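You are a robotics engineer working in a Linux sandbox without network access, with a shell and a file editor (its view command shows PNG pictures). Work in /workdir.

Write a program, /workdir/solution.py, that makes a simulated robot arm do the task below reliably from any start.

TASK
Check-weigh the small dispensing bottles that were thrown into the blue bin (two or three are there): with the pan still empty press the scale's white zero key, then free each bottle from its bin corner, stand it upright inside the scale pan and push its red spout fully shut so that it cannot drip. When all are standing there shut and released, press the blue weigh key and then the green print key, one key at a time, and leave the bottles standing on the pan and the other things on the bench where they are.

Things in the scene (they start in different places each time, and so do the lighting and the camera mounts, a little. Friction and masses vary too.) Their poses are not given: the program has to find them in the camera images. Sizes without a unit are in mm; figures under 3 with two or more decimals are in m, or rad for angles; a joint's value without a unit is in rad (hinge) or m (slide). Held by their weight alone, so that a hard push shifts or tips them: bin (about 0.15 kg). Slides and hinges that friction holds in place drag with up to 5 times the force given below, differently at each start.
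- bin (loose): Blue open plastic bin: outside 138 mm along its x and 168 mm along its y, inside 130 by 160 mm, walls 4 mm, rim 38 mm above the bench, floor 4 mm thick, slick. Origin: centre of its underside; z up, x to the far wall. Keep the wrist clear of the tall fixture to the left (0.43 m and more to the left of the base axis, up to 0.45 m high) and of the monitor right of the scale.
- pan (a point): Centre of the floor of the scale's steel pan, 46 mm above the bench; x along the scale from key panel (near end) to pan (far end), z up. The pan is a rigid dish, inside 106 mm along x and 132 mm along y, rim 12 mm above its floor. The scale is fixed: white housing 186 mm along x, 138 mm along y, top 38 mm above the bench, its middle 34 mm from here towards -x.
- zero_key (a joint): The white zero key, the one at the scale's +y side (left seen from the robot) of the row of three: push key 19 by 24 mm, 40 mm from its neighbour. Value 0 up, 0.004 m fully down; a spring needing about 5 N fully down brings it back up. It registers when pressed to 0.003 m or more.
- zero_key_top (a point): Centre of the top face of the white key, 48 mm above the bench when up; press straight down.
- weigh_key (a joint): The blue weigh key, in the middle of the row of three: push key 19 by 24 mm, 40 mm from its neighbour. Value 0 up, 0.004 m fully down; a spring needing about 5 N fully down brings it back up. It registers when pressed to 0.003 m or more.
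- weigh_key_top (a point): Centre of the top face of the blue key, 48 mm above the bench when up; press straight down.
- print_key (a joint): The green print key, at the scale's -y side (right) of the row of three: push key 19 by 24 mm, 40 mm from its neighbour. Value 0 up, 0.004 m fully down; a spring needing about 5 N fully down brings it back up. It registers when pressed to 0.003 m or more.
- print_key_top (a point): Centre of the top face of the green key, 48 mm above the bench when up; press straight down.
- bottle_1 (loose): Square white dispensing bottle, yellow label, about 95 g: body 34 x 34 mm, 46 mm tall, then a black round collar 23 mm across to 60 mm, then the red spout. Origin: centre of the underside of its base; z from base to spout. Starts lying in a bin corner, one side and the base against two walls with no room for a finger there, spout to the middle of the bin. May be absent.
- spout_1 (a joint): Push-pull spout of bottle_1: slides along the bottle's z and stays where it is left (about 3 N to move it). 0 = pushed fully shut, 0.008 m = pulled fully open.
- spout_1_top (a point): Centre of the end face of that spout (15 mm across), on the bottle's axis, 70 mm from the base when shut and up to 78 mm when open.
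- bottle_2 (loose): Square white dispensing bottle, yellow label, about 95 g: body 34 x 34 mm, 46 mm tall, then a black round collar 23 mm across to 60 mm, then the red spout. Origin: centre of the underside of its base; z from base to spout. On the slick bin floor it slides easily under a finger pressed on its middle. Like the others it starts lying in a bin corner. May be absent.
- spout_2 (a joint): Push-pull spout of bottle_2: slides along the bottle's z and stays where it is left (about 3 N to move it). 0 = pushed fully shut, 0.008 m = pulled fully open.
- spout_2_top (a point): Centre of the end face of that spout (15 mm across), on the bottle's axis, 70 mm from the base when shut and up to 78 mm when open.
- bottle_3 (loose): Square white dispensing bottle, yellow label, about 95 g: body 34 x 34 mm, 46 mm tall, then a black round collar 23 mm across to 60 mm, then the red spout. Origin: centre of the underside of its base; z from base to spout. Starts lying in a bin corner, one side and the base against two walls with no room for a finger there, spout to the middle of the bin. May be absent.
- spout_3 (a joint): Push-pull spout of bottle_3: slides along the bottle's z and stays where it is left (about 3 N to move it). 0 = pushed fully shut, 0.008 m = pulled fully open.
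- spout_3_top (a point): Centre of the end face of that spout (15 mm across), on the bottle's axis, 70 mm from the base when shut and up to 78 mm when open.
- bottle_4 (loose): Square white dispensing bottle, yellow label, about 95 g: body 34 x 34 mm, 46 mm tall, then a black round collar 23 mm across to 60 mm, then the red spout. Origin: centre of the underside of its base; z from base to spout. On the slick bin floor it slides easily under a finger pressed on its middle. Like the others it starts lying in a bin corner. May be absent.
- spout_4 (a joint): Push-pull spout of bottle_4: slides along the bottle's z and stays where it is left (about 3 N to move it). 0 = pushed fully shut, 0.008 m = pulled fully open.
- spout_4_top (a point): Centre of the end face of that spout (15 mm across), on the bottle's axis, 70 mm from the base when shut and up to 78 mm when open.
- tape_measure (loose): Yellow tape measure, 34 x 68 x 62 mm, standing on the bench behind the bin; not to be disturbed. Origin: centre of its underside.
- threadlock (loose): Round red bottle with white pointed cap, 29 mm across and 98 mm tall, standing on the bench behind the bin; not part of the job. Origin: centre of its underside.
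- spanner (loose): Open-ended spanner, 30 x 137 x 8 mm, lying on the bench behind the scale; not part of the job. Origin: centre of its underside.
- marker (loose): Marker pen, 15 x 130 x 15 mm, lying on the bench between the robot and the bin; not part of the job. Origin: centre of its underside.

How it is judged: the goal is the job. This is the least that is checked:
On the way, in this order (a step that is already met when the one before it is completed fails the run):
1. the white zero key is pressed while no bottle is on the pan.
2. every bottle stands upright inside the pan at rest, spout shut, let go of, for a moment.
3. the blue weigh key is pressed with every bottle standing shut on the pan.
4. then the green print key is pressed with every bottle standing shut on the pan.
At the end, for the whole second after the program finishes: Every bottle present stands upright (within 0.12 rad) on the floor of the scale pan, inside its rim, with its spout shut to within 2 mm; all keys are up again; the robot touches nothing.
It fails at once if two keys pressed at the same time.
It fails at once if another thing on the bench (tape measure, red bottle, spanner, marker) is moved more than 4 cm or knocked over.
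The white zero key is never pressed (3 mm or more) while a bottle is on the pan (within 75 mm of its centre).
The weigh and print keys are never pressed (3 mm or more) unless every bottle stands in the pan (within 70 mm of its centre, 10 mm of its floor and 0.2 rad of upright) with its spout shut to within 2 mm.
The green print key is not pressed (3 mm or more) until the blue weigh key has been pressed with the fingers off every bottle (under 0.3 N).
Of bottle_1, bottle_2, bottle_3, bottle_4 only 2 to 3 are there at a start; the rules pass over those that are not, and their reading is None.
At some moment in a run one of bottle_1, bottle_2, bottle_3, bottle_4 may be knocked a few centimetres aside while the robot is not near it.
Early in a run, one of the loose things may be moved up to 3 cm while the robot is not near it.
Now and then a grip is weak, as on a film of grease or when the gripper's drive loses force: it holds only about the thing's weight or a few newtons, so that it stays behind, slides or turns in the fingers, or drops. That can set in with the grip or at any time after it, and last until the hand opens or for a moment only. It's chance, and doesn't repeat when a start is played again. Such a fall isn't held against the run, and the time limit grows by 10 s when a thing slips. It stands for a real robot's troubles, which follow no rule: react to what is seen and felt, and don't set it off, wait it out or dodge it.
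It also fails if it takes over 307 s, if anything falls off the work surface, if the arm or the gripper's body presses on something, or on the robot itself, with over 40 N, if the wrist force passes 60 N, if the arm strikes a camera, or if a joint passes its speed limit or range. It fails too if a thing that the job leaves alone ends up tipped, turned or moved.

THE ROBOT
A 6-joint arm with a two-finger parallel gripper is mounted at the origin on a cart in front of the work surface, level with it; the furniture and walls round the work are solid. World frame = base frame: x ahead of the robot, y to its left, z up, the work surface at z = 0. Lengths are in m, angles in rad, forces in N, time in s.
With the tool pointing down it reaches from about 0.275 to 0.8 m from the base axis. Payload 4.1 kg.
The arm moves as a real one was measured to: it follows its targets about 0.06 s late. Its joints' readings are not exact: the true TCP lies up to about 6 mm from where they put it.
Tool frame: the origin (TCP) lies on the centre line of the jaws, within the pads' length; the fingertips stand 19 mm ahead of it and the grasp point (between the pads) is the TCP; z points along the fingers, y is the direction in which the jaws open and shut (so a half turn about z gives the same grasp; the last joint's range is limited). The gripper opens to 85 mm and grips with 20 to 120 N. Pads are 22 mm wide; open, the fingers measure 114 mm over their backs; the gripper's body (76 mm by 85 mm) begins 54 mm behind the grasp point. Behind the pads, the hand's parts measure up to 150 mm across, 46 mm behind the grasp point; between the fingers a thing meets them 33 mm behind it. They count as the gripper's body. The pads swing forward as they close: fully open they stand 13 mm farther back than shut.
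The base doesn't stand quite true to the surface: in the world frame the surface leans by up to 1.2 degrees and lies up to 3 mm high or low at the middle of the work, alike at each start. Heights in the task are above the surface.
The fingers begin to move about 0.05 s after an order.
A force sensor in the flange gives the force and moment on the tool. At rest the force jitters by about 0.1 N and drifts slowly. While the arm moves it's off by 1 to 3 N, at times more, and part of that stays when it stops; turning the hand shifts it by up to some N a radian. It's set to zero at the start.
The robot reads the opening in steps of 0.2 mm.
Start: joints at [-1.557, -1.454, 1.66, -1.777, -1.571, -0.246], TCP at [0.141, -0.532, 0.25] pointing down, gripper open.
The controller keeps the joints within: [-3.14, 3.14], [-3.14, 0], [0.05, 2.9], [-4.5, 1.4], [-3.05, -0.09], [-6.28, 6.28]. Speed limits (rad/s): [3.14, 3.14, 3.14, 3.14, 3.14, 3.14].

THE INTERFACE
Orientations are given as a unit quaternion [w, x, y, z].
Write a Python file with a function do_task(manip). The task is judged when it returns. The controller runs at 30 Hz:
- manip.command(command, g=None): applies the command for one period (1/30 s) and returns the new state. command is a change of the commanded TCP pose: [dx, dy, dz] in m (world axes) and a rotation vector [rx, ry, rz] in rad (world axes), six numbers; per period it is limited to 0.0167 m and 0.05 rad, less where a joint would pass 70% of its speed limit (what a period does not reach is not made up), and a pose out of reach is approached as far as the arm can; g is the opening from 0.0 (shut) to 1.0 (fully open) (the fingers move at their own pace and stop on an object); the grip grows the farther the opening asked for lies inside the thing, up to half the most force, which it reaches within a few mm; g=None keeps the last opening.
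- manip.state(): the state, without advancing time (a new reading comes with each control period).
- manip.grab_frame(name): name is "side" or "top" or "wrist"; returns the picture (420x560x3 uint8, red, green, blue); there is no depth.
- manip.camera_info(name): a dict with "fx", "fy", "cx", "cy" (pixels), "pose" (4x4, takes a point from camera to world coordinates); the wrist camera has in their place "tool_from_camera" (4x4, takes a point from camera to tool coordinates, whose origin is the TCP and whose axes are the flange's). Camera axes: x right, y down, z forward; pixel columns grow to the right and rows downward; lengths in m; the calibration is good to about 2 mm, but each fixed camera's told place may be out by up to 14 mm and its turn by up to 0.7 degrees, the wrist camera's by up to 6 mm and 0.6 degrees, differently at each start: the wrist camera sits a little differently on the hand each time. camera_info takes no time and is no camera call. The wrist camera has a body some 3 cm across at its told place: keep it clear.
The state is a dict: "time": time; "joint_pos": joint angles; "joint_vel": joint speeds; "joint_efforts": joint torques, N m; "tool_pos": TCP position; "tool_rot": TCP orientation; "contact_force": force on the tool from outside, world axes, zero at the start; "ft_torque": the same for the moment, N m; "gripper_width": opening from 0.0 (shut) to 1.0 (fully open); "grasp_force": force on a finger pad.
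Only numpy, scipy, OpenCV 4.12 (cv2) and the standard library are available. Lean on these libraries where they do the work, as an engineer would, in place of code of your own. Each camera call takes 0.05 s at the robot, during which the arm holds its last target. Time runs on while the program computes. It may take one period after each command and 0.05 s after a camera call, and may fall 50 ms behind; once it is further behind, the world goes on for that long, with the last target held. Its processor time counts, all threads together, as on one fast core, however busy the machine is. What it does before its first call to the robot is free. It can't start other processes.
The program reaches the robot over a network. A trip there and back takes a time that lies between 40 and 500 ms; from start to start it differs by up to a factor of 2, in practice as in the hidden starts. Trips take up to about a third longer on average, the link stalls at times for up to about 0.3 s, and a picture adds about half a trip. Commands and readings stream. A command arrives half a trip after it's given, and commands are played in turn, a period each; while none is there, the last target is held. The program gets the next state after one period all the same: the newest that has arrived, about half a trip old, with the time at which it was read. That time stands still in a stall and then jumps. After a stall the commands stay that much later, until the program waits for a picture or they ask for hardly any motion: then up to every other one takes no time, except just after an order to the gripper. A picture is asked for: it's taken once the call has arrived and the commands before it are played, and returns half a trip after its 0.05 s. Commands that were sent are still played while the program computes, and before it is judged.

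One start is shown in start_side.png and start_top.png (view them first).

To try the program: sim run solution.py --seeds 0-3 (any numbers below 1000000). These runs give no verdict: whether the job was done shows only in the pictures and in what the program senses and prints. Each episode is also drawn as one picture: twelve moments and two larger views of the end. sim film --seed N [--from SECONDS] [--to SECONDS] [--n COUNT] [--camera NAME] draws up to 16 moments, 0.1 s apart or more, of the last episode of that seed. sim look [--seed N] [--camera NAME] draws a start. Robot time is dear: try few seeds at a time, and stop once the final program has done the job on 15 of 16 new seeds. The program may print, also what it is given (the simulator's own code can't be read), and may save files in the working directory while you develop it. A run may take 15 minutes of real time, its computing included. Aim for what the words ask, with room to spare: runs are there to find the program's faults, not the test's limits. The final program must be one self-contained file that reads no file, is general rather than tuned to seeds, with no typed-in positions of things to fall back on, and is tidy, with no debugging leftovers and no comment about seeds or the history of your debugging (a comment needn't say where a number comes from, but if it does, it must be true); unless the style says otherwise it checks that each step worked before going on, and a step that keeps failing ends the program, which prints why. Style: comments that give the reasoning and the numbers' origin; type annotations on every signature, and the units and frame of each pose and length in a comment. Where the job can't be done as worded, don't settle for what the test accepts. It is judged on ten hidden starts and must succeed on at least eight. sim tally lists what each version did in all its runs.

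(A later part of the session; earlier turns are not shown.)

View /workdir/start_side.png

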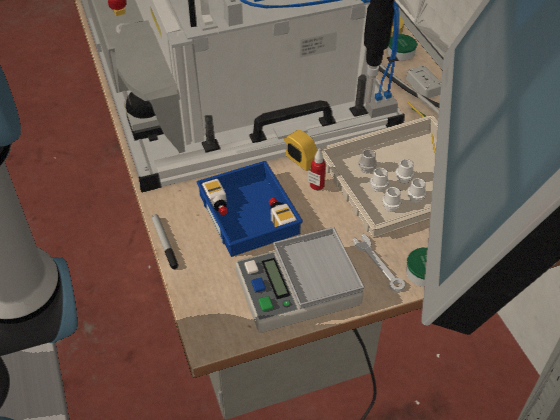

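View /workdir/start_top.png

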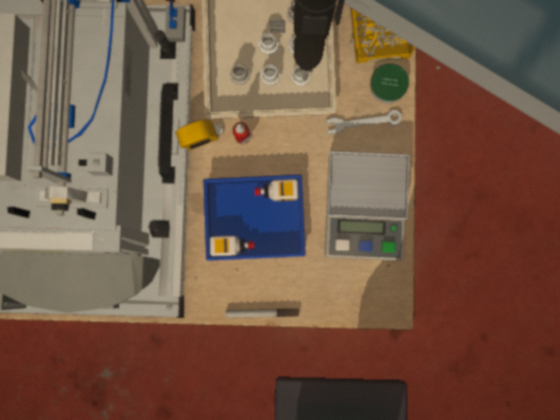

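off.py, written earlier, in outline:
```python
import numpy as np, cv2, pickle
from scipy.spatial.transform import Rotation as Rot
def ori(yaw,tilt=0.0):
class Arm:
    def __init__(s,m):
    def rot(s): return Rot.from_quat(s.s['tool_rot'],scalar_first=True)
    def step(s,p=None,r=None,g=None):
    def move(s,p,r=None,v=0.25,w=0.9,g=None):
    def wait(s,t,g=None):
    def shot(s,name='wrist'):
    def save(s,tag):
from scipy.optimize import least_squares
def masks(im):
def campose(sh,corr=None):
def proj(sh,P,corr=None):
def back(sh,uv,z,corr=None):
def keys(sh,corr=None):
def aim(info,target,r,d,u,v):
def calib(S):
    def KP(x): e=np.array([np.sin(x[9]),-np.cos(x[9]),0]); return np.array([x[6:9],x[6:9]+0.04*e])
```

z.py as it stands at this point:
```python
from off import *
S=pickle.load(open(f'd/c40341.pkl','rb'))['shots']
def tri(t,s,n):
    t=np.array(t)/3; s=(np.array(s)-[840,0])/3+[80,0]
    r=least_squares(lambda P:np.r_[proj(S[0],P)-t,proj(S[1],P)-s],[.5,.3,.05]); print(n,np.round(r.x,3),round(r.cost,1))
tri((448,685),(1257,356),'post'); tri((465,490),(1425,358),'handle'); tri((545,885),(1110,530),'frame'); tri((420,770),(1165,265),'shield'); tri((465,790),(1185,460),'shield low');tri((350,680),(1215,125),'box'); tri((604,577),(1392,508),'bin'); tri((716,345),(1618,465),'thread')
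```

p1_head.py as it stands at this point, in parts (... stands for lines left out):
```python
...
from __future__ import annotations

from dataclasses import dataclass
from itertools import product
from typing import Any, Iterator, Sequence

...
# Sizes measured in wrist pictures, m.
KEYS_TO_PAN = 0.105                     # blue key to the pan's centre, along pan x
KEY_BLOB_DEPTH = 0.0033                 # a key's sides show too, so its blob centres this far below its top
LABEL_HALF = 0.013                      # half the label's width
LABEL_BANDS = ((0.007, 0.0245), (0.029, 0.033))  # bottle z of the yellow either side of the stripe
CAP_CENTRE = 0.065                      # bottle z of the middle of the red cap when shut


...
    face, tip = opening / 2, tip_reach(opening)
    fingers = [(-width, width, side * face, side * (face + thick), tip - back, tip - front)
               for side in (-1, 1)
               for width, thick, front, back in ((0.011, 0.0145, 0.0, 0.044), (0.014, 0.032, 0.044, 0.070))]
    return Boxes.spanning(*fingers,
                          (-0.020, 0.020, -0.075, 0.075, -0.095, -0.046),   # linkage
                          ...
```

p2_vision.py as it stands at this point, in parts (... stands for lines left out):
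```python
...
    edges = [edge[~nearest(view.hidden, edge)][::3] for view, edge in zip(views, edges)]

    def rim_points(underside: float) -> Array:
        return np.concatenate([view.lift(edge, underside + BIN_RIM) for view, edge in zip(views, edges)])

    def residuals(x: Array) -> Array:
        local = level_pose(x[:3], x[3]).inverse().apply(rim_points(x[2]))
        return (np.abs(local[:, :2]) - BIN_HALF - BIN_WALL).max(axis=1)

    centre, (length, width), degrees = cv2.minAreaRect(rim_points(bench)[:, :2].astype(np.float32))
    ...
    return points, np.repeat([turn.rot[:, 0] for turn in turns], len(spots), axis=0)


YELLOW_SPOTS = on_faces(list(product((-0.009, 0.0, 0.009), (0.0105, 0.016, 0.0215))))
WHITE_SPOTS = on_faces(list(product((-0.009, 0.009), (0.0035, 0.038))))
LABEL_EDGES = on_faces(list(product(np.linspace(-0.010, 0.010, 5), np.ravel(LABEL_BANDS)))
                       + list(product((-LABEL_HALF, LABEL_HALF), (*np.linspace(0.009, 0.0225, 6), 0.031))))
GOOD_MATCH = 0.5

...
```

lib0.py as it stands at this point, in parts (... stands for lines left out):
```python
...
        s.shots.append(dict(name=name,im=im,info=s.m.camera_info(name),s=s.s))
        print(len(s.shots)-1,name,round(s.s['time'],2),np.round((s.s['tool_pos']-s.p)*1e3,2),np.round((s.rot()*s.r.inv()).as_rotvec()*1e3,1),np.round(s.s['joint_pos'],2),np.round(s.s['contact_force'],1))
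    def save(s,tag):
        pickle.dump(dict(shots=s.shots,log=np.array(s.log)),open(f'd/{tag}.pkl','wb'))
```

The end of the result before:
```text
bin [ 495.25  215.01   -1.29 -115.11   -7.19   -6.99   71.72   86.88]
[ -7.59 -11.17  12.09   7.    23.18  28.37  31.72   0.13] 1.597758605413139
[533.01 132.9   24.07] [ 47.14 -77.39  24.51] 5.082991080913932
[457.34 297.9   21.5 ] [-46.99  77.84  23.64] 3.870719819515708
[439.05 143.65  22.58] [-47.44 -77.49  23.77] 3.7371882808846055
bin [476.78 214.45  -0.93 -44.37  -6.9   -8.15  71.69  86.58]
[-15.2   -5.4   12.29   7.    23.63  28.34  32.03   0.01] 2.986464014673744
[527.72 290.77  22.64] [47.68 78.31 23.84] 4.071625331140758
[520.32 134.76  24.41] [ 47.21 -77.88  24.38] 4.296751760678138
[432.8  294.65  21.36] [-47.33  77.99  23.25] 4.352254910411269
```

```bash
cd /workdir; python3 - <<'E'
import re
s=open('p1_head.py').read()
s=s.replace("LABEL_HALF = 0.013  ","LABEL_HALF = 0.0122 ").replace("((0.007, 0.0245), (0.029, 0.033))","((0.007, 0.0234), (0.0284, 0.0319))")
s=s.replace("CAP_CENTRE = 0.065 ","LIP_HALF = np.array([0.0717, 0.0867])   # outline of the bin's rolled lip, along bin x and y\nLIP_HEIGHT = 0.0355                     # of that outline, above the bench\nCAP_CENTRE = 0.065 ")
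s=s.replace("""               for width, thick, front, back in ((0.011, 0.0145, 0.0, 0.044), (0.014, 0.032, 0.044, 0.070))]""",
"""               for width, thick, front, back in ((0.011, 0.009, 0.0, 0.012), (0.011, 0.0145, 0.012, 0.044),
                                                 (0.014, 0.032, 0.044, 0.070))]""")
open('p1_head.py','w').write(s)
s=open('p2_vision.py').read()
s=s.replace("view.lift(edge, underside + BIN_RIM)","view.lift(edge, underside + LIP_HEIGHT)").replace("- BIN_HALF - BIN_WALL).max","- LIP_HALF).max")
s=s.replace("(0.0105, 0.016, 0.0215)","(0.010, 0.015, 0.020)").replace("np.linspace(0.009, 0.0225, 6), 0.031)","np.linspace(0.009, 0.0215, 6), 0.030)").replace("np.linspace(-0.010, 0.010, 5)","np.linspace(-0.009, 0.009, 5)").replace("product((-0.009, 0.0, 0.009)","product((-0.008, 0.0, 0.008)")
open('p2_vision.py','w').write(s)
E
cat > p3_arm.py <<'E'
# ----------------------------------------------------------------------------------------------- arm

PERIOD = 1 / 30
# Measured by pressing a key against its stop, N/m: force per metre that the target lies beyond the first
# touch, and per metre that it lies beyond the position read back.
CONTACT_STIFFNESS = 15e3
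SERVO_STIFFNESS = 28e3


class Setback(Exception):
    """A step did not work; the job looks again and carries on from what it sees."""


def blend(start: HandPose, goal: HandPose, share: float) -> HandPose:
    """The pose a `share` of the way from start to goal. Yaw is not wrapped, so the last joint never winds up."""
    return HandPose(start.pos + share * (goal.pos - start.pos), start.yaw + share * (goal.yaw - start.yaw),
                    start.tilt + share * (goal.tilt - start.tilt))


def eased(duration: float) -> Array:
    """Shares of a path, one per period, starting and ending at rest; peak speed is 1.5 times the mean."""
    time = np.linspace(0, 1, int(duration / PERIOD) + 3)[1:]
    return time * time * (3 - 2 * time)


class Arm:
    """Streams targets to the controller and keeps track of the last one sent (world frame)."""

    def __init__(self, manip: Any) -> None:
        self.manip = manip
        self.state = manip.state()
        self.sent = self.tool
        self.target = HandPose(self.sent.pos, self.sent.yaw)
        self.opening = FULL_OPENING     # as last ordered, m
        self.tare = 0.0                 # upward force (N) read when touching nothing

    @property
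    def tool(self) -> Pose:
        """Tool to world, as read."""
        return Pose(Rotation.from_quat(self.state["tool_rot"], scalar_first=True).as_matrix(),
                    np.array(self.state["tool_pos"]))

    @property
    def width(self) -> float:
        """Opening as read, m."""
        return self.state["gripper_width"] * FULL_OPENING

    @property
    def push(self) -> float:
        """Upward force on the tool since the last taring, N."""
        return self.state["contact_force"][2] - self.tare

    def step(self, target: HandPose) -> None:
        pose = target.pose
        turn = Rotation.from_matrix(pose.rot @ self.sent.rot.T).as_rotvec()
        self.state = self.manip.command(np.r_[pose.pos - self.sent.pos, turn], self.opening / FULL_OPENING)
        self.target, self.sent = target, pose

    def move(self, goal: HandPose, speed: float = 0.35) -> None:
        """Straight move with a peak `speed` (m/s); also keeps within 1.2 rad/s, 1 m/s^2 and 4 rad/s^2."""
        start, distance = self.target, np.linalg.norm(goal.pos - self.target.pos)
        angle = np.hypot(goal.yaw - start.yaw, goal.tilt - start.tilt)
        for share in eased(max(1.5 * distance / speed, 1.5 * angle / 1.2, np.sqrt(6 * distance), np.sqrt(1.5 * angle))):
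            self.step(blend(start, goal, share))

    def settle(self) -> None:
        """Waits for the arm to reach its target. If it stops short, because the controller clipped a
        command, the pose read becomes the record of what was sent and the rest is sent again."""
        goal = self.target
        for _ in range(3):
            for _ in range(60):
                tool = self.tool
                if np.linalg.norm(tool.pos - goal.pos) < 2e-4 and np.abs(tool.rot - self.sent.rot).max() < 1.5e-3:
                    return
                self.step(goal)
            self.sent = self.tool
            x_axis = self.sent.rot[:, 0]
            yaw = goal.yaw + (self.sent.yaw - goal.yaw + np.pi) % (2 * np.pi) - np.pi
            self.target = HandPose(self.sent.pos, yaw, float(np.arcsin(x_axis[2])))
            self.move(goal, 0.05)
        raise GiveUp("the arm does not reach its target")

    def set_fingers(self, opening: float) -> None:
        """Orders `opening` (m) and waits until the fingers are there or have stopped on something."""
        self.opening = opening
        before = since = None
        for tick in range(90):
            self.step(self.target)
            if abs(self.width - opening) < 0.0012:
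                return
            if before is None or abs(self.width - before) > 0.0003:
                before, since = self.width, self.state["time"]
            elif tick > 20 and self.state["time"] - since > 0.2:
                return

    def press(self, force: float, lowest: float, limit: float) -> float | None:
        """Goes straight down until the tool is pushed back with `force` (N) and holds that force. Returns the
        TCP's world height (m) there, or None if it reached the height `lowest` (m) freely.

        Readings come late and the arm is stiff, so a fixed speed would overshoot. Instead the target only
        leads the last position read by as much as would give `limit` (N) against a hard stop right there.
        That bounds the force whatever the network does."""
        self.settle()
        readings = []
        for _ in range(5):
            self.step(self.target)
            readings.append(self.state["contact_force"][2])
        self.tare = float(np.mean(readings))
        for _ in range(600):
            z, push = self.state["tool_pos"][2], max(self.push, 0.0)
            if push >= force:
                self.step(self.target.at_height(z - force / SERVO_STIFFNESS))
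                return z
            if z < lowest + 3e-4:
                return None
            lead = (limit - push) / CONTACT_STIFFNESS + push / SERVO_STIFFNESS
            floor = lowest - push / SERVO_STIFFNESS
            self.step(self.target.at_height(max(z - lead, self.target.pos[2] - 0.015 * PERIOD, floor)))
            self.touched = push
        raise Setback("a press neither met its force nor reached its depth")

    def drag(self, shift: Array, force: float) -> None:
        """Moves by `shift` (m, world, level) while pressing down with `force` (N). The height follows the
        force slowly, to ride the bench's lean without chasing the late readings."""
        start, sink, last = self.target, 0.0, self.state["time"]
        for share in np.r_[np.zeros(10), eased(1.5 * np.linalg.norm(shift) / 0.04), np.ones(6)]:
            if self.state["time"] > last:
                sink = np.clip(sink + 0.05 * (force - self.push) / CONTACT_STIFFNESS, -0.004, 0.003)
                last = self.state["time"]
            self.step(start.moved(share * shift - UP * sink))

    def rise(self, distance: float) -> None:
        """Straight up by `distance` (m)."""
        self.move(self.target.moved(UP * distance), 0.15)


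E
sed -i '/self.touched = push/d' p3_arm.py
cat > p4_plan.py <<'E'
# ------------------------------------------------------------------------------------------ planning

GRASP_OPENING = 0.046       # 6 mm a side round the 34 mm body
RELEASE_OPENING = 0.044
CLEARANCE = 0.003           # least planned gap, m; about twice the error of the fits
STEEPEST_TILT = np.radians(66)      # leaning farther, the wrist would come down near the cart
# Where bottles should stand (pan x, y in m), in order. The hand comes from the keys' side, so the far two
# go first, and the right one before the left because the bin is on the left.
SLOTS = np.array([(0.024, -0.032), (0.024, 0.032), (-0.026, 0.0)])


@dataclass(frozen=True)
class Grip:
    """A hold on the body's side faces. The bottle is upright when the hand is tilted by `upright_tilt` (rad).
    The TCP is `along` (m) from the base and `off_axis` (m) from the axis towards the hand."""
    upright_tilt: float
    along: float
    off_axis: float


# With these a bottle can be stood in the pan at once: two leaning holds and one from the spout's end.
# They keep the fingertips 4 mm off the bin's floor and the pan's rim, and the spout out of the palm.
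STANDING_GRIPS = (Grip(np.radians(60), 0.035, 0.009), Grip(np.radians(65), 0.035, 0.009), Grip(0.0, 0.050, 0.0))
# Straight down on a lying bottle. This needs least room, but the bottle has to be laid down again.
CROSS_GRIP = Grip(np.pi / 2, 0.027, 0.007)


@dataclass(frozen=True)
class Grasp:
    bottle: Bottle
    grip: Grip
    hand: HandPose


def grasps(bottle: Bottle, grip: Grip) -> Iterator[Grasp]:
    """The ways of taking `grip` with the jaws level and the hand within 37 degrees of straight down."""
    axis = bottle.pose.rot[:, 2]
    normals = bottle.pose.rot[:, :2].T
    for jaw in np.r_[normals, -normals]:
        if abs(jaw[2]) > np.abs(normals[:, 2]).min() + 0.1:
            continue
        forward = np.cross(jaw, UP) / np.linalg.norm(jaw[:2])
        elevation = np.arctan2(axis[2], axis @ forward)
        tilt = grip.upright_tilt - np.pi / 2 + elevation
        # The hand never leans away from the robot: the things to be left alone stand there.
        if abs(tilt) < 0.65 and -np.sin(tilt) * forward[0] < 0.25:
            outward = np.cos(elevation) * UP - np.sin(elevation) * forward
            tcp = bottle.pose.pos + axis * grip.along + outward * grip.off_axis
            yield Grasp(bottle, grip, HandPose(tcp, float(np.arctan2(forward[1], forward[0])), tilt))


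def upright_tilt(held: Pose) -> float:
    """Hand tilt (rad) that stands a held bottle (bottle to tool) upright."""
    return float(np.arctan2(held.rot[0, 2], -held.rot[2, 2]))


def level_grid(frame: Pose, half: Sequence[float], step: float) -> Array:
    """Level world shifts (k, 3) m on a grid along the frame's axes, out to `half` (m); zero is among them."""
    x, y = (step * np.arange(-int(size / step), int(size / step) + 1) for size in half)
    return np.array([(i, j, 0.0) for i, j in product(x, y)]) @ frame.rot.T


def laid_flat(bottle: Bottle) -> Bottle:
    """Takes the fit's noise out of a bottle that stands or lies on a face, to within 8 degrees."""
    rot = bottle.pose.rot
    column = np.abs(rot[2]).argmax()
    if abs(rot[2, column]) < np.cos(np.radians(8)):
        return bottle
    rot = Rotation.align_vectors([UP * np.sign(rot[2, column])], [rot[:, column]])[0].as_matrix() @ rot
    return Bottle(Pose(rot, bottle.middle - rot[:, 2] * 0.026), bottle.spout, bottle.match)


@dataclass
class Scene:
    """What is known of the bench: the pan and bin frames (to world) and the bottles not in the hand."""
    pan: Pose
    bin: Pose
    bottles: list[Bottle]

    @property
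    def bench(self) -> float:
        """World height (m) of the bench between the bin and the scale."""
        return (self.pan.pos[2] - PAN_FLOOR + self.bin.pos[2]) / 2

    def over_pan(self, bottle: Bottle) -> bool:
        return bool((np.abs(self.pan.inverse().apply(bottle.middle)[:2]) < PAN_HALF + 0.01).all())

    def stands_in_pan(self, bottle: Bottle) -> bool:
        """Upright on the pan's floor. Standing partly on the 12 mm rim would lean or lift it well beyond this."""
        base = self.pan.inverse().apply(bottle.pose.pos)
        return bool(bottle.lean < 0.1 and abs(base[2]) < 0.005 and (np.abs(base[:2]) < PAN_HALF - 0.012).all())

    def obstacles(self, but: Bottle | None = None) -> Boxes:
        """Everything that stands up from the bench or the bin's floor; world frame."""
        boxes = FIXTURE + BIN_WALLS.at(self.bin) + (PAN_WALLS + SCALE_BOXES).at(self.pan)
        return sum((bottle.boxes for bottle in self.bottles if bottle is not but), boxes)

    def floors(self) -> Boxes:
        """The bench and the bin's floor; world frame."""
        x, y = BIN_HALF
        return Boxes.spanning((-1, 1, -1, 1, -0.05, 0.0), (-x, x, -y, y, 0.0, BIN_WALL)).at(self.bin)

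    def plan_grasp(self, bottle: Bottle, grips: Sequence[Grip]) -> Grasp | None:
        """The deepest grasp with room for the hand; it may be up to 8 mm shallower to clear a floor or rim."""
        boxes = self.obstacles(bottle) + self.floors()
        for lift, grip in product((0.0, 0.002, 0.004, 0.008), grips):
            for grasp in sorted(grasps(bottle, grip), key=lambda grasp: abs(grasp.hand.yaw)):
                hand = grasp.hand.moved(UP * lift)
                if hand_boxes(GRASP_OPENING).at(hand.pose).gap(boxes)[0] > CLEARANCE:
                    return Grasp(bottle, grip, hand)
        return None

    def plan_slide(self, bottle: Bottle, grips: Sequence[Grip]) -> tuple[float, HandPose, Array] | None:
        """Where to drag a bottle lying flat so that one of the grips fits.
        Returns (merit, the hand touching the bottle's middle, level world shift in m)."""
        axis = bottle.pose.rot[:, 2]
        if abs(axis[2]) > 0.01:
            return None
        # The heading is the grasp's, so that the camera points to the spout and away from the near end wall.
        touch = HandPose(bottle.middle + UP * (BODY_HALF + FINGERTIP), float(np.arctan2(axis[1], axis[0])))
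        boxes, shifts = self.obstacles(bottle), level_grid(self.bin, (0.09, 0.09), 0.005)
        moving = bottle.boxes.at(level_pose(UP * 0.004, 0.0)) + hand_boxes(0.0).at(touch.pose)
        # It starts against two walls, so the way counts as free if it gets no more than 2 mm tighter.
        tightest = min(moving.gap(boxes)[0], 0.0) - 0.002
        for share in (1.0, 0.75, 0.5, 0.25):
            shifts = shifts[moving.gap(boxes, shifts * share) > tightest]
        best = None
        for rank, grip in enumerate(grips):
            for grasp in grasps(bottle, grip):
                room = hand_boxes(GRASP_OPENING).at(grasp.hand.pose).gap(boxes, shifts)
                merit = np.minimum(room, 0.012) - 0.04 * np.linalg.norm(shifts, axis=1) - 0.001 * rank
                merit[(room < CLEARANCE + 0.001) | ~shifts.any(axis=1)] = -np.inf
                if merit.max() > (-np.inf if best is None else best[0]):
                    best = (merit.max(), touch, shifts[merit.argmax()])
        return best

    def plan_placing(self, held: Pose) -> HandPose | None:
        """Hand pose that stands the held bottle (bottle to tool) on the pan's floor: at the first free slot,
        or else wherever there is room."""
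        tilt = np.clip(upright_tilt(held), -0.3, STEEPEST_TILT)
        if abs(tilt - upright_tilt(held)) > 0.15:       # a bottle let go leaning this much still rocks upright
            return None
        spots = np.r_[np.c_[SLOTS, np.zeros(3)], level_grid(level_pose(np.zeros(3), 0.0), PAN_HALF - 0.02, 0.004)]
        detour = (np.linalg.norm(spots[:, None, :2] - SLOTS, axis=2) + [0.0, 0.003, 0.012]).min(axis=1)
        shifts = spots @ self.pan.rot.T
        beside = sum((bottle.boxes for bottle in self.bottles), PAN_WALLS.at(self.pan))
        best, best_merit = None, -np.inf
        for turn in np.radians([0, -20, 20, -45, 45, -90]):
            yaw = self.pan.yaw + turn
            hand = HandPose(self.pan.pos - hand_rotation(yaw, tilt) @ held.pos, yaw, tilt)
            hand_room = hand_boxes(RELEASE_OPENING).at(hand.pose).gap(self.obstacles(), shifts)
            bottle_room = BOTTLE_BOXES.at(hand.pose @ held).gap(beside, shifts)
            merit = np.minimum(np.minimum(hand_room, bottle_room / 2), 0.004) - 0.1 * detour - 0.003 * abs(turn)
            merit[(hand_room < 0.0015) | (bottle_room < CLEARANCE)] = -np.inf
            if merit.max() > best_merit:
                best, best_merit = hand.moved(shifts[merit.argmax()]), merit.max()
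        return best

    def plan_laying(self, held: Pose) -> HandPose:
        """Hand pose that sets the held bottle (bottle to tool) on the roomiest part of the bin's floor,
        best with its spout to the right, away from the fixture."""
        upright = upright_tilt(held)
        tilt = np.clip(upright if upright < np.pi / 4 else upright - np.pi / 2, -0.7, 0.7)
        shifts, boxes = level_grid(self.bin, BIN_HALF - BODY_HALF, 0.004), self.obstacles()
        options = []
        for turn, cost in ((-np.pi / 2, 0.0), (np.pi / 2, 0.006), (0.0, 0.008)):
            hand = HandPose(np.zeros(3), self.bin.yaw + turn, tilt)
            bottle = BOTTLE_BOXES.at(hand.pose @ held)
            underside = (bottle.centre[:, 2] - (np.abs(bottle.axes[:, 2]) * bottle.half).sum(axis=1)).min()
            hand = hand.moved(self.bin.pos + UP * (BIN_WALL - underside) - bottle.centre[0] * [1, 1, 0])
            room = (hand_boxes(GRASP_OPENING).at(hand.pose) + BOTTLE_BOXES.at(hand.pose @ held)).gap(boxes, shifts)
            merit = np.minimum(room, 0.012) - 0.01 * np.linalg.norm(shifts, axis=1) - cost * (room > CLEARANCE) / 2
            options.append((merit.max(), hand.moved(shifts[merit.argmax()])))
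        return max(options, key=lambda option: option[0])[1]

    def route(self, start: HandPose, goal: HandPose, carried: Boxes) -> list[HandPose]:
        """Waypoints for the `carried` boxes (tool frame): straight if that is clear, else over the top as low
        as will do."""
        boxes = self.obstacles()

        def room(a: HandPose, b: HandPose) -> float:
            count = int(np.linalg.norm(b.pos - a.pos) / 0.015 + np.hypot(b.yaw - a.yaw, b.tilt - a.tilt) / 0.15) + 2
            return min(carried.at(blend(a, b, share).pose).gap(boxes)[0] for share in np.linspace(0, 1, count))

        wanted = min(0.008, room(start, start) - 0.001, room(goal, goal) - 0.001)
        if room(start, goal) >= wanted:
            return [goal]
        for z in max(start.pos[2], goal.pos[2]) + np.arange(0.0, 0.11, 0.02):
            if room(start.at_height(z), goal.at_height(z)) >= wanted:
                return [start.at_height(z), goal.at_height(z), goal]
        # No height helps when a turn would swing the hand into the fixture: turn farther away from it.
        z = max(start.pos[2], goal.pos[2], self.bench + 0.17)
        away = np.array([self.bin.pos[0], (self.bin.pos[1] + self.pan.pos[1]) / 2, z])
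        return [start.at_height(z), HandPose(away, start.yaw, start.tilt), HandPose(away, goal.yaw, goal.tilt),
                goal.at_height(z), goal]


E
cat > p5_job.py <<'E'
# ----------------------------------------------------------------------------------------------- job

TIME_LIMIT = 307.0
KEY_OFFSETS = {"zero": KEY_PITCH, "weigh": 0.0, "print": -KEY_PITCH}    # pan y, m
# Calibration views of the keys: (yaw rad, tilt rad, distance m, pixel column, pixel row). The spread of
# yaw, tilt and distance is what tells the camera's shift on the hand from its turn.
CALIBRATION_VIEWS = ((-1.4, 0.0, 0.19, 280, 170), (-1.4, -0.3, 0.27, 430, 100), (-0.6, 0.3, 0.22, 140, 130),
                     (0.0, 0.4, 0.19, 280, 190), (0.0, 0.0, 0.28, 280, 80), (0.7, 0.25, 0.22, 420, 130),
                     (1.4, -0.3, 0.27, 140, 110), (1.4, 0.0, 0.19, 280, 170))


class Job:
    """Carries out the task, keeping its picture of the scene up to date."""

    def __init__(self, manip: Any) -> None:
        self.manip = manip
        self.arm = Arm(manip)
        self.info = {name: manip.camera_info(name) for name in ("top", "side", "wrist")}
        mount = np.array(self.info["wrist"]["tool_from_camera"])
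        self.mount = Pose(mount[:3, :3], mount[:3, 3])      # wrist camera to tool
        self.scene: Scene
        self.count = 2                      # bottles to weigh; at least two
        self.held: Pose | None = None       # bottle to tool
        self.side_error: Array | None = None    # pixels by which the side camera's told pose is out

    def say(self, text: str) -> None:
        print(f"{self.arm.state['time']:6.1f} s  {text}")

    # Looking

    def picture(self, name: str = "wrist") -> View:
        if name == "wrist":
            self.arm.settle()
        image = self.manip.grab_frame(name)
        self.arm.state = self.manip.state()
        if name == "wrist":
            return View(image, self.info[name], self.arm.tool @ self.mount, self.arm.tool)
        pose = np.array(self.info[name]["pose"])
        return View(image, self.info[name], Pose(pose[:3, :3], pose[:3, 3]), self.arm.tool)

    def aim(self, point: Array, yaw: float, tilt: float, distance: float, column: float, row: float) -> HandPose:
        """Hand pose from which the world `point` (m) is seen at the given pixel, `distance` (m) deep."""
        info = self.info["wrist"]
        seen = distance * np.array([(column - info["cx"]) / info["fx"], (row - info["cy"]) / info["fy"], 1.0])
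        return HandPose(point - hand_rotation(yaw, tilt) @ self.mount.apply(seen), yaw, tilt)

    def locate(self) -> None:
        """Finds the scale and the bin roughly from above, then the scale exactly with the wrist camera."""
        top, side = self.picture("top"), self.picture("side")
        pixels = find_keys(top)
        if pixels is None:
            raise GiveUp("cannot see the scale's keys")
        keys = top.lift(pixels, KEY_TOP).mean(axis=0)
        views = []
        for spec in CALIBRATION_VIEWS:
            self.arm.move(self.aim(keys, *spec))
            views.append(self.picture())
        self.mount, pan = fit_keys(views, self.mount)
        true_keys = pan.apply([(-KEYS_TO_PAN, y, KEY_TOP - PAN_FLOOR - KEY_BLOB_DEPTH) for y in (0.0, -KEY_PITCH)])
        rim = top.lift(bin_outline(top, BIN_RIM), BIN_RIM) + true_keys.mean(axis=0) - keys
        centre = cv2.minAreaRect(rim[:, :2].astype(np.float32))[0]
        self.scene = Scene(pan, level_pose([*centre, pan.pos[2] - PAN_FLOOR], 0.0), [])
        if (pixels := find_keys(side)) is not None:
            self.side_error = (pixels - side.project(true_keys)).mean(axis=0)

    def stereo(self, *poses: HandPose) -> list[View]:
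        """Pictures from two poses, the nearer first, with the fingers open and so out of the way."""
        self.arm.opening = FULL_OPENING
        views = []
        for pose in sorted(poses, key=lambda pose: np.linalg.norm(pose.pos - self.arm.target.pos)):
            self.travel(pose)
            views.append(self.picture())
        return views

    def record(self, views: Sequence[View], region: Pose, half: Sequence[float]) -> int:
        """Replaces what is known within `half` (m) of the frame `region`; returns how many bottles are there."""
        found = [laid_flat(bottle) for bottle in BottleFinder(views).find_all(self.scene.bench, region, half)]
        self.scene.bottles = found + [
            old for old in self.scene.bottles
            if (np.abs(region.inverse().apply(old.middle)[:2]) > half).any()
            and all(np.linalg.norm(old.middle - new.middle) > 0.025 for new in found)]
        return len(found)

    def survey_bin(self) -> None:
        """Two views from above the bin's inside. If the bin has been moved, they are taken again."""
        for _ in range(3):
            before = self.scene.bin
            views = self.stereo(*(self.aim(before.apply([x, y, 0.03]), before.yaw, 0.2, 0.25, 290, 135)
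                                  .moved(before.rot[:, 1] * y) for x, y in ((-0.008, -0.018), (0.008, 0.018))))
            self.scene.bin = fit_bin(views, before.pos[2])
            if np.linalg.norm(self.scene.bin.pos - before.pos) < 0.02:
                break
        self.count = min(3, max(self.count, self.record(views, self.scene.bin, BIN_HALF + 0.02)))

    def survey_pan(self) -> None:
        """Two views from the keys' side, slanted so that standing bottles show their labels."""
        pan = self.scene.pan
        views = self.stereo(*(self.aim(pan.apply([0, 0, 0.035]), pan.yaw - side * 0.35, 0.6, 0.22, 290, 140)
                              for side in (-1, 1)))
        self.record(views, pan, PAN_HALF + 0.03)

    def search(self) -> None:
        """Looks for a missing bottle: in the bin, on the pan, then in wider and wider places around them."""
        scene = self.scene
        between = (scene.bin.pos + scene.pan.pos) / 2
        looks = [self.survey_bin, self.survey_pan] + [
            partial(self.survey_bench, between + [x, y, 0.0])
            for x, y in ((0.0, 0.0), (-0.09, -0.05), (0.09, 0.0), (-0.09, 0.09), (0.09, 0.1))]
        for look in looks * 2:
            look()
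            if len(scene.bottles) >= self.count:
                return
        raise GiveUp(f"can find only {len(scene.bottles)} of the {self.count} bottles")

    def survey_bench(self, centre: Array) -> None:
        """Two views of the bench round the world point `centre` (m); adds the bottles not yet known."""
        views = self.stereo(*(self.aim(centre, 0.0, 0.3, 0.28, 290, 135).moved(np.array([0, y, 0]))
                              for y in (-0.04, 0.04)))
        for bottle in BottleFinder(views).find_all(self.scene.bench, level_pose(centre, 0.0), (0.10, 0.15)):
            if all(np.linalg.norm(bottle.middle - old.middle) > 0.025 for old in self.scene.bottles):
                self.scene.bottles.append(laid_flat(bottle))

    def pan_as_seen(self) -> bool:
        """Checks with the side camera, which needs no move, that the standing bottles have not been knocked."""
        standing = [bottle for bottle in self.scene.bottles if self.scene.stands_in_pan(bottle)]
        if not standing or self.side_error is None:
            return True
        view = self.picture("side")
        view.centre = view.centre + self.side_error
        if all(BottleFinder.cap_pixel(view, bottle.pose.apply([0, 0, CAP_CENTRE + bottle.spout])) is not None
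               for bottle in standing):
            return True
        return False

    def look_in_hand(self) -> str:
        """Checks the held bottle: "firm", "gone", or "slipped", in which case its pose is updated if seen."""
        finder = BottleFinder([self.picture()])
        if self.arm.width < 0.012:
            self.held = None
            return "gone"
        tool, held = self.arm.tool, self.held
        seen = finder.refine(tool @ held, trust=0.004)
        if seen.match < 0.7:
            # Between the pads it can only slide in, and turn about, the jaws' plane.
            turns, shifts = np.radians(np.arange(-100, 101, 8)), np.arange(-0.024, 0.025, 0.004)
            slips = [(Rotation.from_euler("y", turn).as_matrix(), turn) for turn in turns]
            rots = np.repeat([tool.rot @ rot @ held.rot for rot, _ in slips], len(shifts) ** 2, axis=0)
            origins = tool.apply([rot @ held.pos + (x, 0, z) for rot, _ in slips for x, z in product(shifts, shifts)])
            seen = finder.best_of(rots, origins)
            if seen is None:
                return "slipped"
        now = tool.inverse() @ seen.pose
        slid = np.linalg.norm(now.apply([0, 0, 0.026]) - held.apply([0, 0, 0.026]))
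        turned = abs(upright_tilt(now) - upright_tilt(held))
        if slid < 0.005 and turned < 0.12:
            return "firm"
        self.held = now
        return "slipped"

    # Acting

    def travel(self, goal: HandPose) -> None:
        """Moves clear of everything known, with whatever is in the hand."""
        carried = hand_boxes(self.arm.width) + hand_boxes(self.arm.opening)
        if self.held is not None:
            carried = hand_boxes(2 * BODY_HALF) + BOTTLE_BOXES.at(self.held)
        for waypoint in self.scene.route(self.arm.target, goal, carried):
            self.arm.move(waypoint)

    def poke(self, touch: HandPose, force: float, depth: float, limit: float) -> float | None:
        """Presses with the shut fingers on a face expected at `touch`, at most `depth` (m) beyond it.
        Forces (N) and the result are as for `Arm.press`."""
        self.arm.opening = 0.0
        self.travel(touch.moved(UP * 0.02))
        self.arm.set_fingers(0.0)
        self.arm.move(touch.moved(UP * 0.004), 0.1)
        return self.arm.press(force, touch.pos[2] - depth, limit)

    def key_touch(self, name: str) -> HandPose:
        pan = self.scene.pan
        return HandPose(pan.apply([-KEYS_TO_PAN, KEY_OFFSETS[name], KEY_TOP - PAN_FLOOR + FINGERTIP]), pan.yaw)

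    def press_key(self, name: str) -> None:
        """Pushes with twice the spring's 5 N; that force at the key's full depth shows it is on its stop."""
        touch = self.key_touch(name)
        for _ in range(3):
            bottom = self.poke(touch, force=10.0, depth=KEY_TRAVEL + 0.004, limit=20.0)
            for _ in range(6):
                self.arm.step(self.arm.target)
            self.arm.rise(0.022)
            if bottom is not None and abs(bottom + KEY_TRAVEL - touch.pos[2]) < 0.003:
                self.say(f"{name} key pressed")
                return
        raise GiveUp(f"the {name} key does not go down as it should")

    def slide(self, touch: HandPose, shift: Array) -> None:
        """Drags a lying bottle by `shift` (m, world) under the fingertips."""
        self.say(f"sliding a bottle by {1000 * np.linalg.norm(shift):.0f} mm")
        if self.poke(touch, force=5.0, depth=0.004, limit=18.0) is None:
            raise Setback("no bottle under the finger")
        self.arm.drag(shift, force=7.0)
        self.arm.rise(0.02)

    def pick(self, grasp: Grasp) -> None:
        """Grips the bottle and lifts it clear; leaves its pose in `held`."""
        arm, bottle = self.arm, grasp.bottle
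        self.say(f"gripping a bottle with the hand tilted {np.degrees(grasp.hand.tilt):.0f} degrees")
        arm.opening = GRASP_OPENING
        above = grasp.hand.moved(UP * 0.036)      # the fingertips are just above the body
        self.travel(above.moved(UP * 0.015))
        arm.set_fingers(GRASP_OPENING)
        arm.move(above, 0.1)
        seen = BottleFinder([self.picture()]).refine(bottle.pose, trust=0.002)
        if seen.match < GOOD_MATCH or np.linalg.norm(seen.middle - bottle.middle) > 0.005:
            raise Setback("the bottle is no longer where it was")
        if arm.press(8.0, grasp.hand.pos[2], limit=32.0) is not None:
            raise Setback("the fingers met something on the way down")
        arm.set_fingers(0.0)
        if abs(arm.width - 2 * BODY_HALF) > 0.004 or arm.state["grasp_force"] < 10.0:
            arm.set_fingers(GRASP_OPENING)
            raise Setback("no sound grip on the body")
        self.scene.bottles.remove(bottle)
        held = grasp.hand.pose.inverse() @ bottle.pose
        self.held = held
        arm.rise(0.05)

    def set_down(self, hand: HandPose, doubt: float) -> None:
        """Lowers the held bottle until it bears, expected at `hand` give or take `doubt` (m), and lets go."""
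        self.arm.move(hand.moved(UP * doubt), 0.1)
        self.arm.press(4.0, hand.pos[2] - 0.003, limit=16.0)
        self.arm.set_fingers(max(RELEASE_OPENING, self.arm.width + 0.008))
        self.held = None
        self.arm.rise(0.06)

    def lay_in_bin(self, doubt: float) -> None:
        """Sets the held bottle down in the bin, where it can be gripped afresh; `doubt` (m) as for `set_down`."""
        hand = self.scene.plan_laying(self.held)
        self.travel(hand.moved(UP * 0.06))
        self.set_down(hand, doubt)

    def require_firm_grip(self) -> None:
        """A grip that has slipped may go on slipping, so the bottle goes back into the bin."""
        verdict = self.look_in_hand()
        if verdict == "slipped":
            self.say("the bottle has slipped in the fingers")
            self.lay_in_bin(0.035)
        if verdict != "firm":
            raise Setback(f"the bottle has {'dropped' if verdict == 'gone' else 'been put back'}")

    def stand_in_pan(self) -> None:
        """Turns the held bottle upright over the bin, where a drop does no harm, and stands it in the pan."""
        scene = self.scene
        self.require_firm_grip()
        hand = scene.plan_placing(self.held)
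        hover = UP * (PAN_RIM + 0.012)
        if np.linalg.norm((self.arm.target.pos - scene.bin.pos)[:2]) < 0.1:
            self.travel(HandPose(np.r_[scene.bin.pos[:2], (hand.pos + hover)[2]], hand.yaw, hand.tilt))
            self.require_firm_grip()
            if not self.pan_as_seen():
                self.lay_in_bin(0.005)
                self.survey_pan()
                raise Setback("a bottle on the pan has moved")
        self.travel(hand.moved(hover))
        verdict = self.look_in_hand()
        if verdict == "gone":
            raise Setback("the bottle has dropped")
        if verdict == "slipped":
            # This close to the pan it is safer to stand it as it now hangs than to carry it back.
            self.say("the bottle has slipped in the fingers")
            hand = scene.plan_placing(self.held)
            if hand is None:
                self.arm.rise(0.02)
                self.lay_in_bin(0.035)
                raise Setback("the bottle has been put back")
            self.travel(hand.moved(hover))
        self.set_down(hand, 0.004 if verdict == "firm" else 0.02)
        self.say("bottle set down in the pan")

    def advance(self, loose: Sequence[Bottle]) -> None:
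        """Does the most direct thing that brings one of the `loose` bottles nearer to standing in the pan."""
        scene = self.scene
        # A bottle that has fallen on the pan goes first: it takes up the others' room.
        fallen = [bottle for bottle in loose if scene.over_pan(bottle)]
        for grips in (STANDING_GRIPS, (CROSS_GRIP,)):
            for bottle in fallen or loose:
                if (grasp := scene.plan_grasp(bottle, grips)) is None:
                    continue
                rest = Scene(scene.pan, scene.bin, [other for other in scene.bottles if other is not bottle])
                if grasp.grip is CROSS_GRIP:
                    self.pick(grasp)
                    self.require_firm_grip()
                    self.lay_in_bin(0.005)
                    self.survey_bin()
                    return
                if rest.plan_placing(grasp.hand.pose.inverse() @ bottle.pose) is not None:
                    self.pick(grasp)
                    self.stand_in_pan()
                    self.survey_pan()
                    if not all(map(scene.stands_in_pan, scene.bottles)):
                        self.survey_bin()
                    return
            slides = [slide for bottle in fallen or loose if (slide := scene.plan_slide(bottle, grips))]
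            if slides and (grips is STANDING_GRIPS or True):
                _, touch, shift = max(slides, key=lambda slide: slide[0])
                self.slide(touch, shift)
                self.refresh_near(touch.pos)
                return
        self.make_room((fallen or loose)[0])

    def refresh_near(self, point: Array) -> None:
        """Forgets the bottle at the world `point` (m) and looks there again."""
        scene = self.scene
        scene.bottles.remove(min(scene.bottles, key=lambda bottle: np.linalg.norm((bottle.middle - point)[:2])))
        if (np.abs(scene.bin.inverse().apply(point)[:2]) < BIN_HALF).all():
            self.survey_bin()
        elif (np.abs(scene.pan.inverse().apply(point)[:2]) < PAN_HALF).all():
            self.survey_pan()
        else:
            self.survey_bench(point * [1, 1, 0] + UP * (scene.bench + 0.03))

    def make_room(self, blocked: Bottle) -> None:
        """Last resort: moves the nearest standing bottle from the pan to the bin."""
        scene = self.scene
        for bottle in sorted(filter(scene.stands_in_pan, scene.bottles),
                             key=lambda bottle: np.linalg.norm(bottle.middle - blocked.middle)):
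            if (grasp := scene.plan_grasp(bottle, STANDING_GRIPS)) is not None:
                self.pick(grasp)
                self.require_firm_grip()
                self.lay_in_bin(0.005)
                self.survey_bin()
                self.survey_pan()
                return
        raise Setback("no way to reach any remaining bottle")

    def shut_spout(self, bottle: Bottle) -> None:
        """Pushes with 20 N, above the spout's worst drag of 15 N, and checks the height at which it stops."""
        touch = HandPose(bottle.pose.pos + UP * (SPOUT_SHUT + max(bottle.spout, 0.0) + FINGERTIP), self.scene.pan.yaw)
        bottom = self.poke(touch, force=20.0, depth=max(bottle.spout, 0.0) + 0.004, limit=28.0)
        self.arm.rise(0.026)
        if bottom is None or abs(bottom - FINGERTIP - SPOUT_SHUT - self.scene.pan.pos[2]) > 0.004:
            raise Setback("a spout did not stop at the shut height")
        self.say("spout pushed shut")

    def load_pan(self) -> None:
        """Works until every bottle is seen standing in the pan with its spout shut."""
        scene, setbacks, pressed = self.scene, 0, False
        while True:
            if self.arm.state["time"] > TIME_LIMIT + 30:     # slips extend the limit by 10 s each
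                raise GiveUp("out of time")
            try:
                if len(scene.bottles) < self.count:
                    self.search()
                if loose := [bottle for bottle in scene.bottles if not scene.stands_in_pan(bottle)]:
                    pressed = False
                    self.advance(loose)
                    continue
                unshut = [bottle for bottle in scene.bottles if not pressed or bottle.spout > 0.0015]
                if not unshut:
                    return
                if pressed:
                    setbacks += 1
                    self.say("a spout still looks open")
                for bottle in unshut:
                    self.shut_spout(bottle)
                pressed = True
                self.survey_pan()
            except Setback as why:
                setbacks += 1
                self.say(f"setback: {why}")
                self.arm.rise(max(0.0, scene.bench + 0.1 - self.arm.target.pos[2]) + 0.01)
                self.survey_bin()
                if len(scene.bottles) < self.count or any(map(scene.over_pan, scene.bottles)):
                    self.survey_pan()
            if setbacks > 8:
                raise GiveUp("too many setbacks")

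    def run(self) -> None:
        self.locate()
        self.press_key("zero")
        self.survey_bin()
        self.say(f"{len(self.scene.bottles)} bottles in the bin")
        for _ in range(3):
            self.load_pan()
            self.arm.opening = 0.0
            self.travel(self.key_touch("weigh").moved(UP * 0.02))
            if self.pan_as_seen():
                break
            self.say("a bottle on the pan may have moved")
            self.survey_pan()
        else:
            self.load_pan()
        self.press_key("weigh")
        self.press_key("print")
        self.arm.rise(0.03)
        self.arm.settle()
        self.say("done")


def do_task(manip: Any) -> None:
    try:
        Job(manip).run()
    except (GiveUp, Setback) as why:
        print(f"stopped: {why}")
E
sed -i 's/^from itertools import product/from functools import partial\nfrom itertools import product/' p1_head.py
cat > dbg.py <<'E'


import pickle as _pk
_shots=[]; _log=[]
def _wrap(cls,name,after):
    f=getattr(cls,name)
    def g(self,*a,**k):
        r=f(self,*a,**k); after(self,r,*a,**k); return r
    setattr(cls,name,g)
def _f(x,n=1): return np.round(np.asarray(x,float),n).tolist()
def _desc(b,fr):
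    r=b.pose.rot
    return f"{_f(fr.inverse().apply(b.pose.pos)*1e3)} lean {np.degrees(b.lean):.1f} hd {np.degrees(np.arctan2(r[1,2],r[0,2])-fr.yaw):.1f} s {b.spout*1e3:.1f} m {b.match:.2f}"
_J=[None]
_wrap(BottleFinder,'find_all',lambda s,r,bench,reg,half:print(f"   [{len(_shots)-1}] t={_J[0].arm.state['time']:.1f} at {_f(reg.pos*1e3)} {np.degrees(reg.yaw):.1f}: "+" | ".join(_desc(b,reg) for b in r)))
_last=[None]
_wrap(BottleFinder,'refine',lambda s,r,g,trust=0.02: trust<0.01 and print(f"   [{len(_shots)-1}] refine d={_f(_J[0].arm.tool.rot.T@(r.middle-g.apply([0,0,.026]))*1e3)} rot={_f(np.degrees(_J[0].arm.tool.rot.T@Rotation.from_matrix(r.pose.rot@g.rot.T).as_rotvec()))} m={r.match:.2f} w={_J[0].arm.width*1e3:.1f} gf={_J[0].arm.state['grasp_force']:.0f}"))
_wrap(Arm,'press',lambda s,r,force,lowest,limit:print(f"   press t={s.state['time']:.1f} F={force} z={r and round(r*1e3,1)} above lowest {r and round((r-lowest)*1e3,1)}"))
_wrap(Arm,'step',lambda s,r,t:_log.append(np.r_[s.state['time'],t.pos,s.state['tool_pos'],s.state['contact_force'],s.push,s.width,s.state['grasp_force'],s.state['joint_pos']]))
_wrap(Arm,'drag',lambda s,r,sh,force:print('   drag',_f(sh*1e3),_f([l[10] for l in _log[-int(1.5*np.linalg.norm(sh)/0.04*30+18)::6]])))
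_wrap(Job,'pan_as_seen',lambda s,r:print('   side check',r))
class _M:
    def __init__(s,m): s.m=m; s.command=m.command; s.state=m.state; s.camera_info=m.camera_info
    def grab_frame(s,n):
        im=s.m.grab_frame(n); _shots.append(dict(name=n,im=im,info=s.m.camera_info(n),s=s.m.state(),mount=(_J[0].mount.rot,_J[0].mount.pos))); return im
def do_task(manip):
    j=_J[0]=Job(_M(manip)); tag='r%d'%int(abs(manip.camera_info('top')['pose'][0,3])*1e5); print(tag)
    if 'hook' in globals(): hook(j)
    try: j.run()
    except (GiveUp,Setback) as why: print('stopped:',why)
    finally: _pk.dump(dict(shots=_shots,log=np.array(_log)),open(f'd/{tag}.pkl','wb'))
E
cat > mk.sh <<'E'
cat p1_head.py p2_vision.py p3_arm.py p4_plan.py p5_job.py > solution.py; cp solution.py vis.py; cat solution.py dbg.py > dev.py
E
sh mk.sh; python3 t1.py | head -40; cat > z.py <<'E'
from off import *
for t in ('c40341','c39520','p41060','p39104'):
    S=pickle.load(open(f'd/{t}.pkl','rb'))['shots']
    cv2.imwrite(f'd/{t}.png',np.hstack([S[0]['im'],S[1]['im']])[...,::-1])
cv2.imwrite('m.png',np.vstack([cv2.imread(f'd/{t}.png') for t in ('c40341','c39520','p41060','p39104')]))
E
python3 z.py
```

View /workdir/m.png

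```text
[579.7  18.7  48.8] 0.08265370999999999
(13, 14) bin [495.2 215.    1.3] -6.688489698073253 0.010351299999999952
0.27622550999999995
   [438.9 143.4  22.1] [-47.6 -77.7  20.8] [90.4 83.9  1. ] 4.0 0.93
   [533.3 132.7  23.6] [ 47.5 -77.3  22.3] [90.1 83.6  2. ] 5.2 0.94
   [457.8 297.8  21.4] [-46.7  77.8  20.1] [ 89.  -97.1   2. ] 3.7 0.72
(15, 16) bin [495.1 215.3   1.1] -6.624552236021929 0.0072075499999999515
0.2653898000000001
   [439.  143.4  21.9] [-47.5 -77.8  20.8] [90.2 83.6  1.3] 3.9 0.83
   [533.4 132.6  23.1] [ 47.5 -77.8  22.1] [90.2 83.6  1.1] 5.2 0.93
   [457.6 298.   22. ] [-46.8  77.9  20.9] [ 89.8 -96.9   1. ] 4.1 0.94
(12, 14) bin [495.3 215.2   1.2] -6.619434420819862 0.008864289999999997
0.20715152000000003
   [439.  143.7  22.3] [-47.7 -77.5  21.1] [89.7 83.5  1. ] 3.9 0.93
   [533.3 132.9  23.5] [ 47.3 -77.4  22.3] [89.6 83.6  2.2] 5.1 0.92
   [457.3 298.   20.7] [-47.3  77.8  19.5] [ 89.  -96.8   1.7] 3.7 0.92
(14, 15) bin [495.1 215.1   1.2] -6.650847960309393 0.00794675999999983
0.17990072999999995
   [439.7 143.9  23. ] [-46.8 -77.2  21.8] [89.8 83.8  1.9] 3.5 0.78
   [533.  133.   24.5] [ 47.2 -77.1  23.3] [90.1 83.3  0.6] 5.0 0.95
   [457.7 297.8  21.4] [-46.7  77.8  20.2] [ 88.9 -96.8   1.7] 3.7 0.93
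[545.8  18.7  48.4] 0.05579672000000002
(13, 14) bin [476.6 214.5   1.2] -2.6807653926755295 0.009661670000000289
0.17199845000000025
   [520.3 134.9  24.9] [ 47.3 -77.5  23.7] [91.1 87.2  0. ] 4.2 0.93
   [433.8 294.1  21.5] [-46.4  77.5  20.4] [ 87.9 -93.1   2. ] 3.8 0.53
   [527.6 290.9  23.5] [47.4 78.8 22.3] [ 90.3 -92.3   0.1] 4.2 0.93
(15, 16) bin [476.8 214.5   1.4] -2.591407808609342 0.007605220000000301
0.10637702999999998
   [520.7 134.8  23.6] [ 47.4 -77.7  22.1] [90.4 87.6  0.4] 4.2 0.82
   [433.1 294.7  22.5] [-47.3  78.1  21.1] [ 89.8 -92.9   0.4] 4.5 0.95
   [527.6 291.2  24.4] [47.2 78.9 22.9] [ 90.9 -92.2   1.1] 4.6 0.96
(12, 14) bin [476.6 214.6   1.1] -2.5472127121291055 0.009554820000000408
0.23845630000000018
   [520.1 135.3  23.7] [ 47.  -77.2  22.6] [89.2 86.9  0.2] 4.0 0.92
   [432.7 294.5  21. ] [-47.4  78.   19.9] [ 89.  -93.    0.5] 4.0 0.74
   [527.6 290.6  22.6] [47.6 78.2 21.6] [ 89.1 -92.3   0.3] 3.8 0.94
(14, 15) bin [476.5 214.5   1.1] -2.590466314199176 0.007948359999999877
0.14467039999999987
   [520.3 135.3  25.1] [ 47.4 -77.1  24. ] [90.3 87.2  0.3] 3.8 0.95
```

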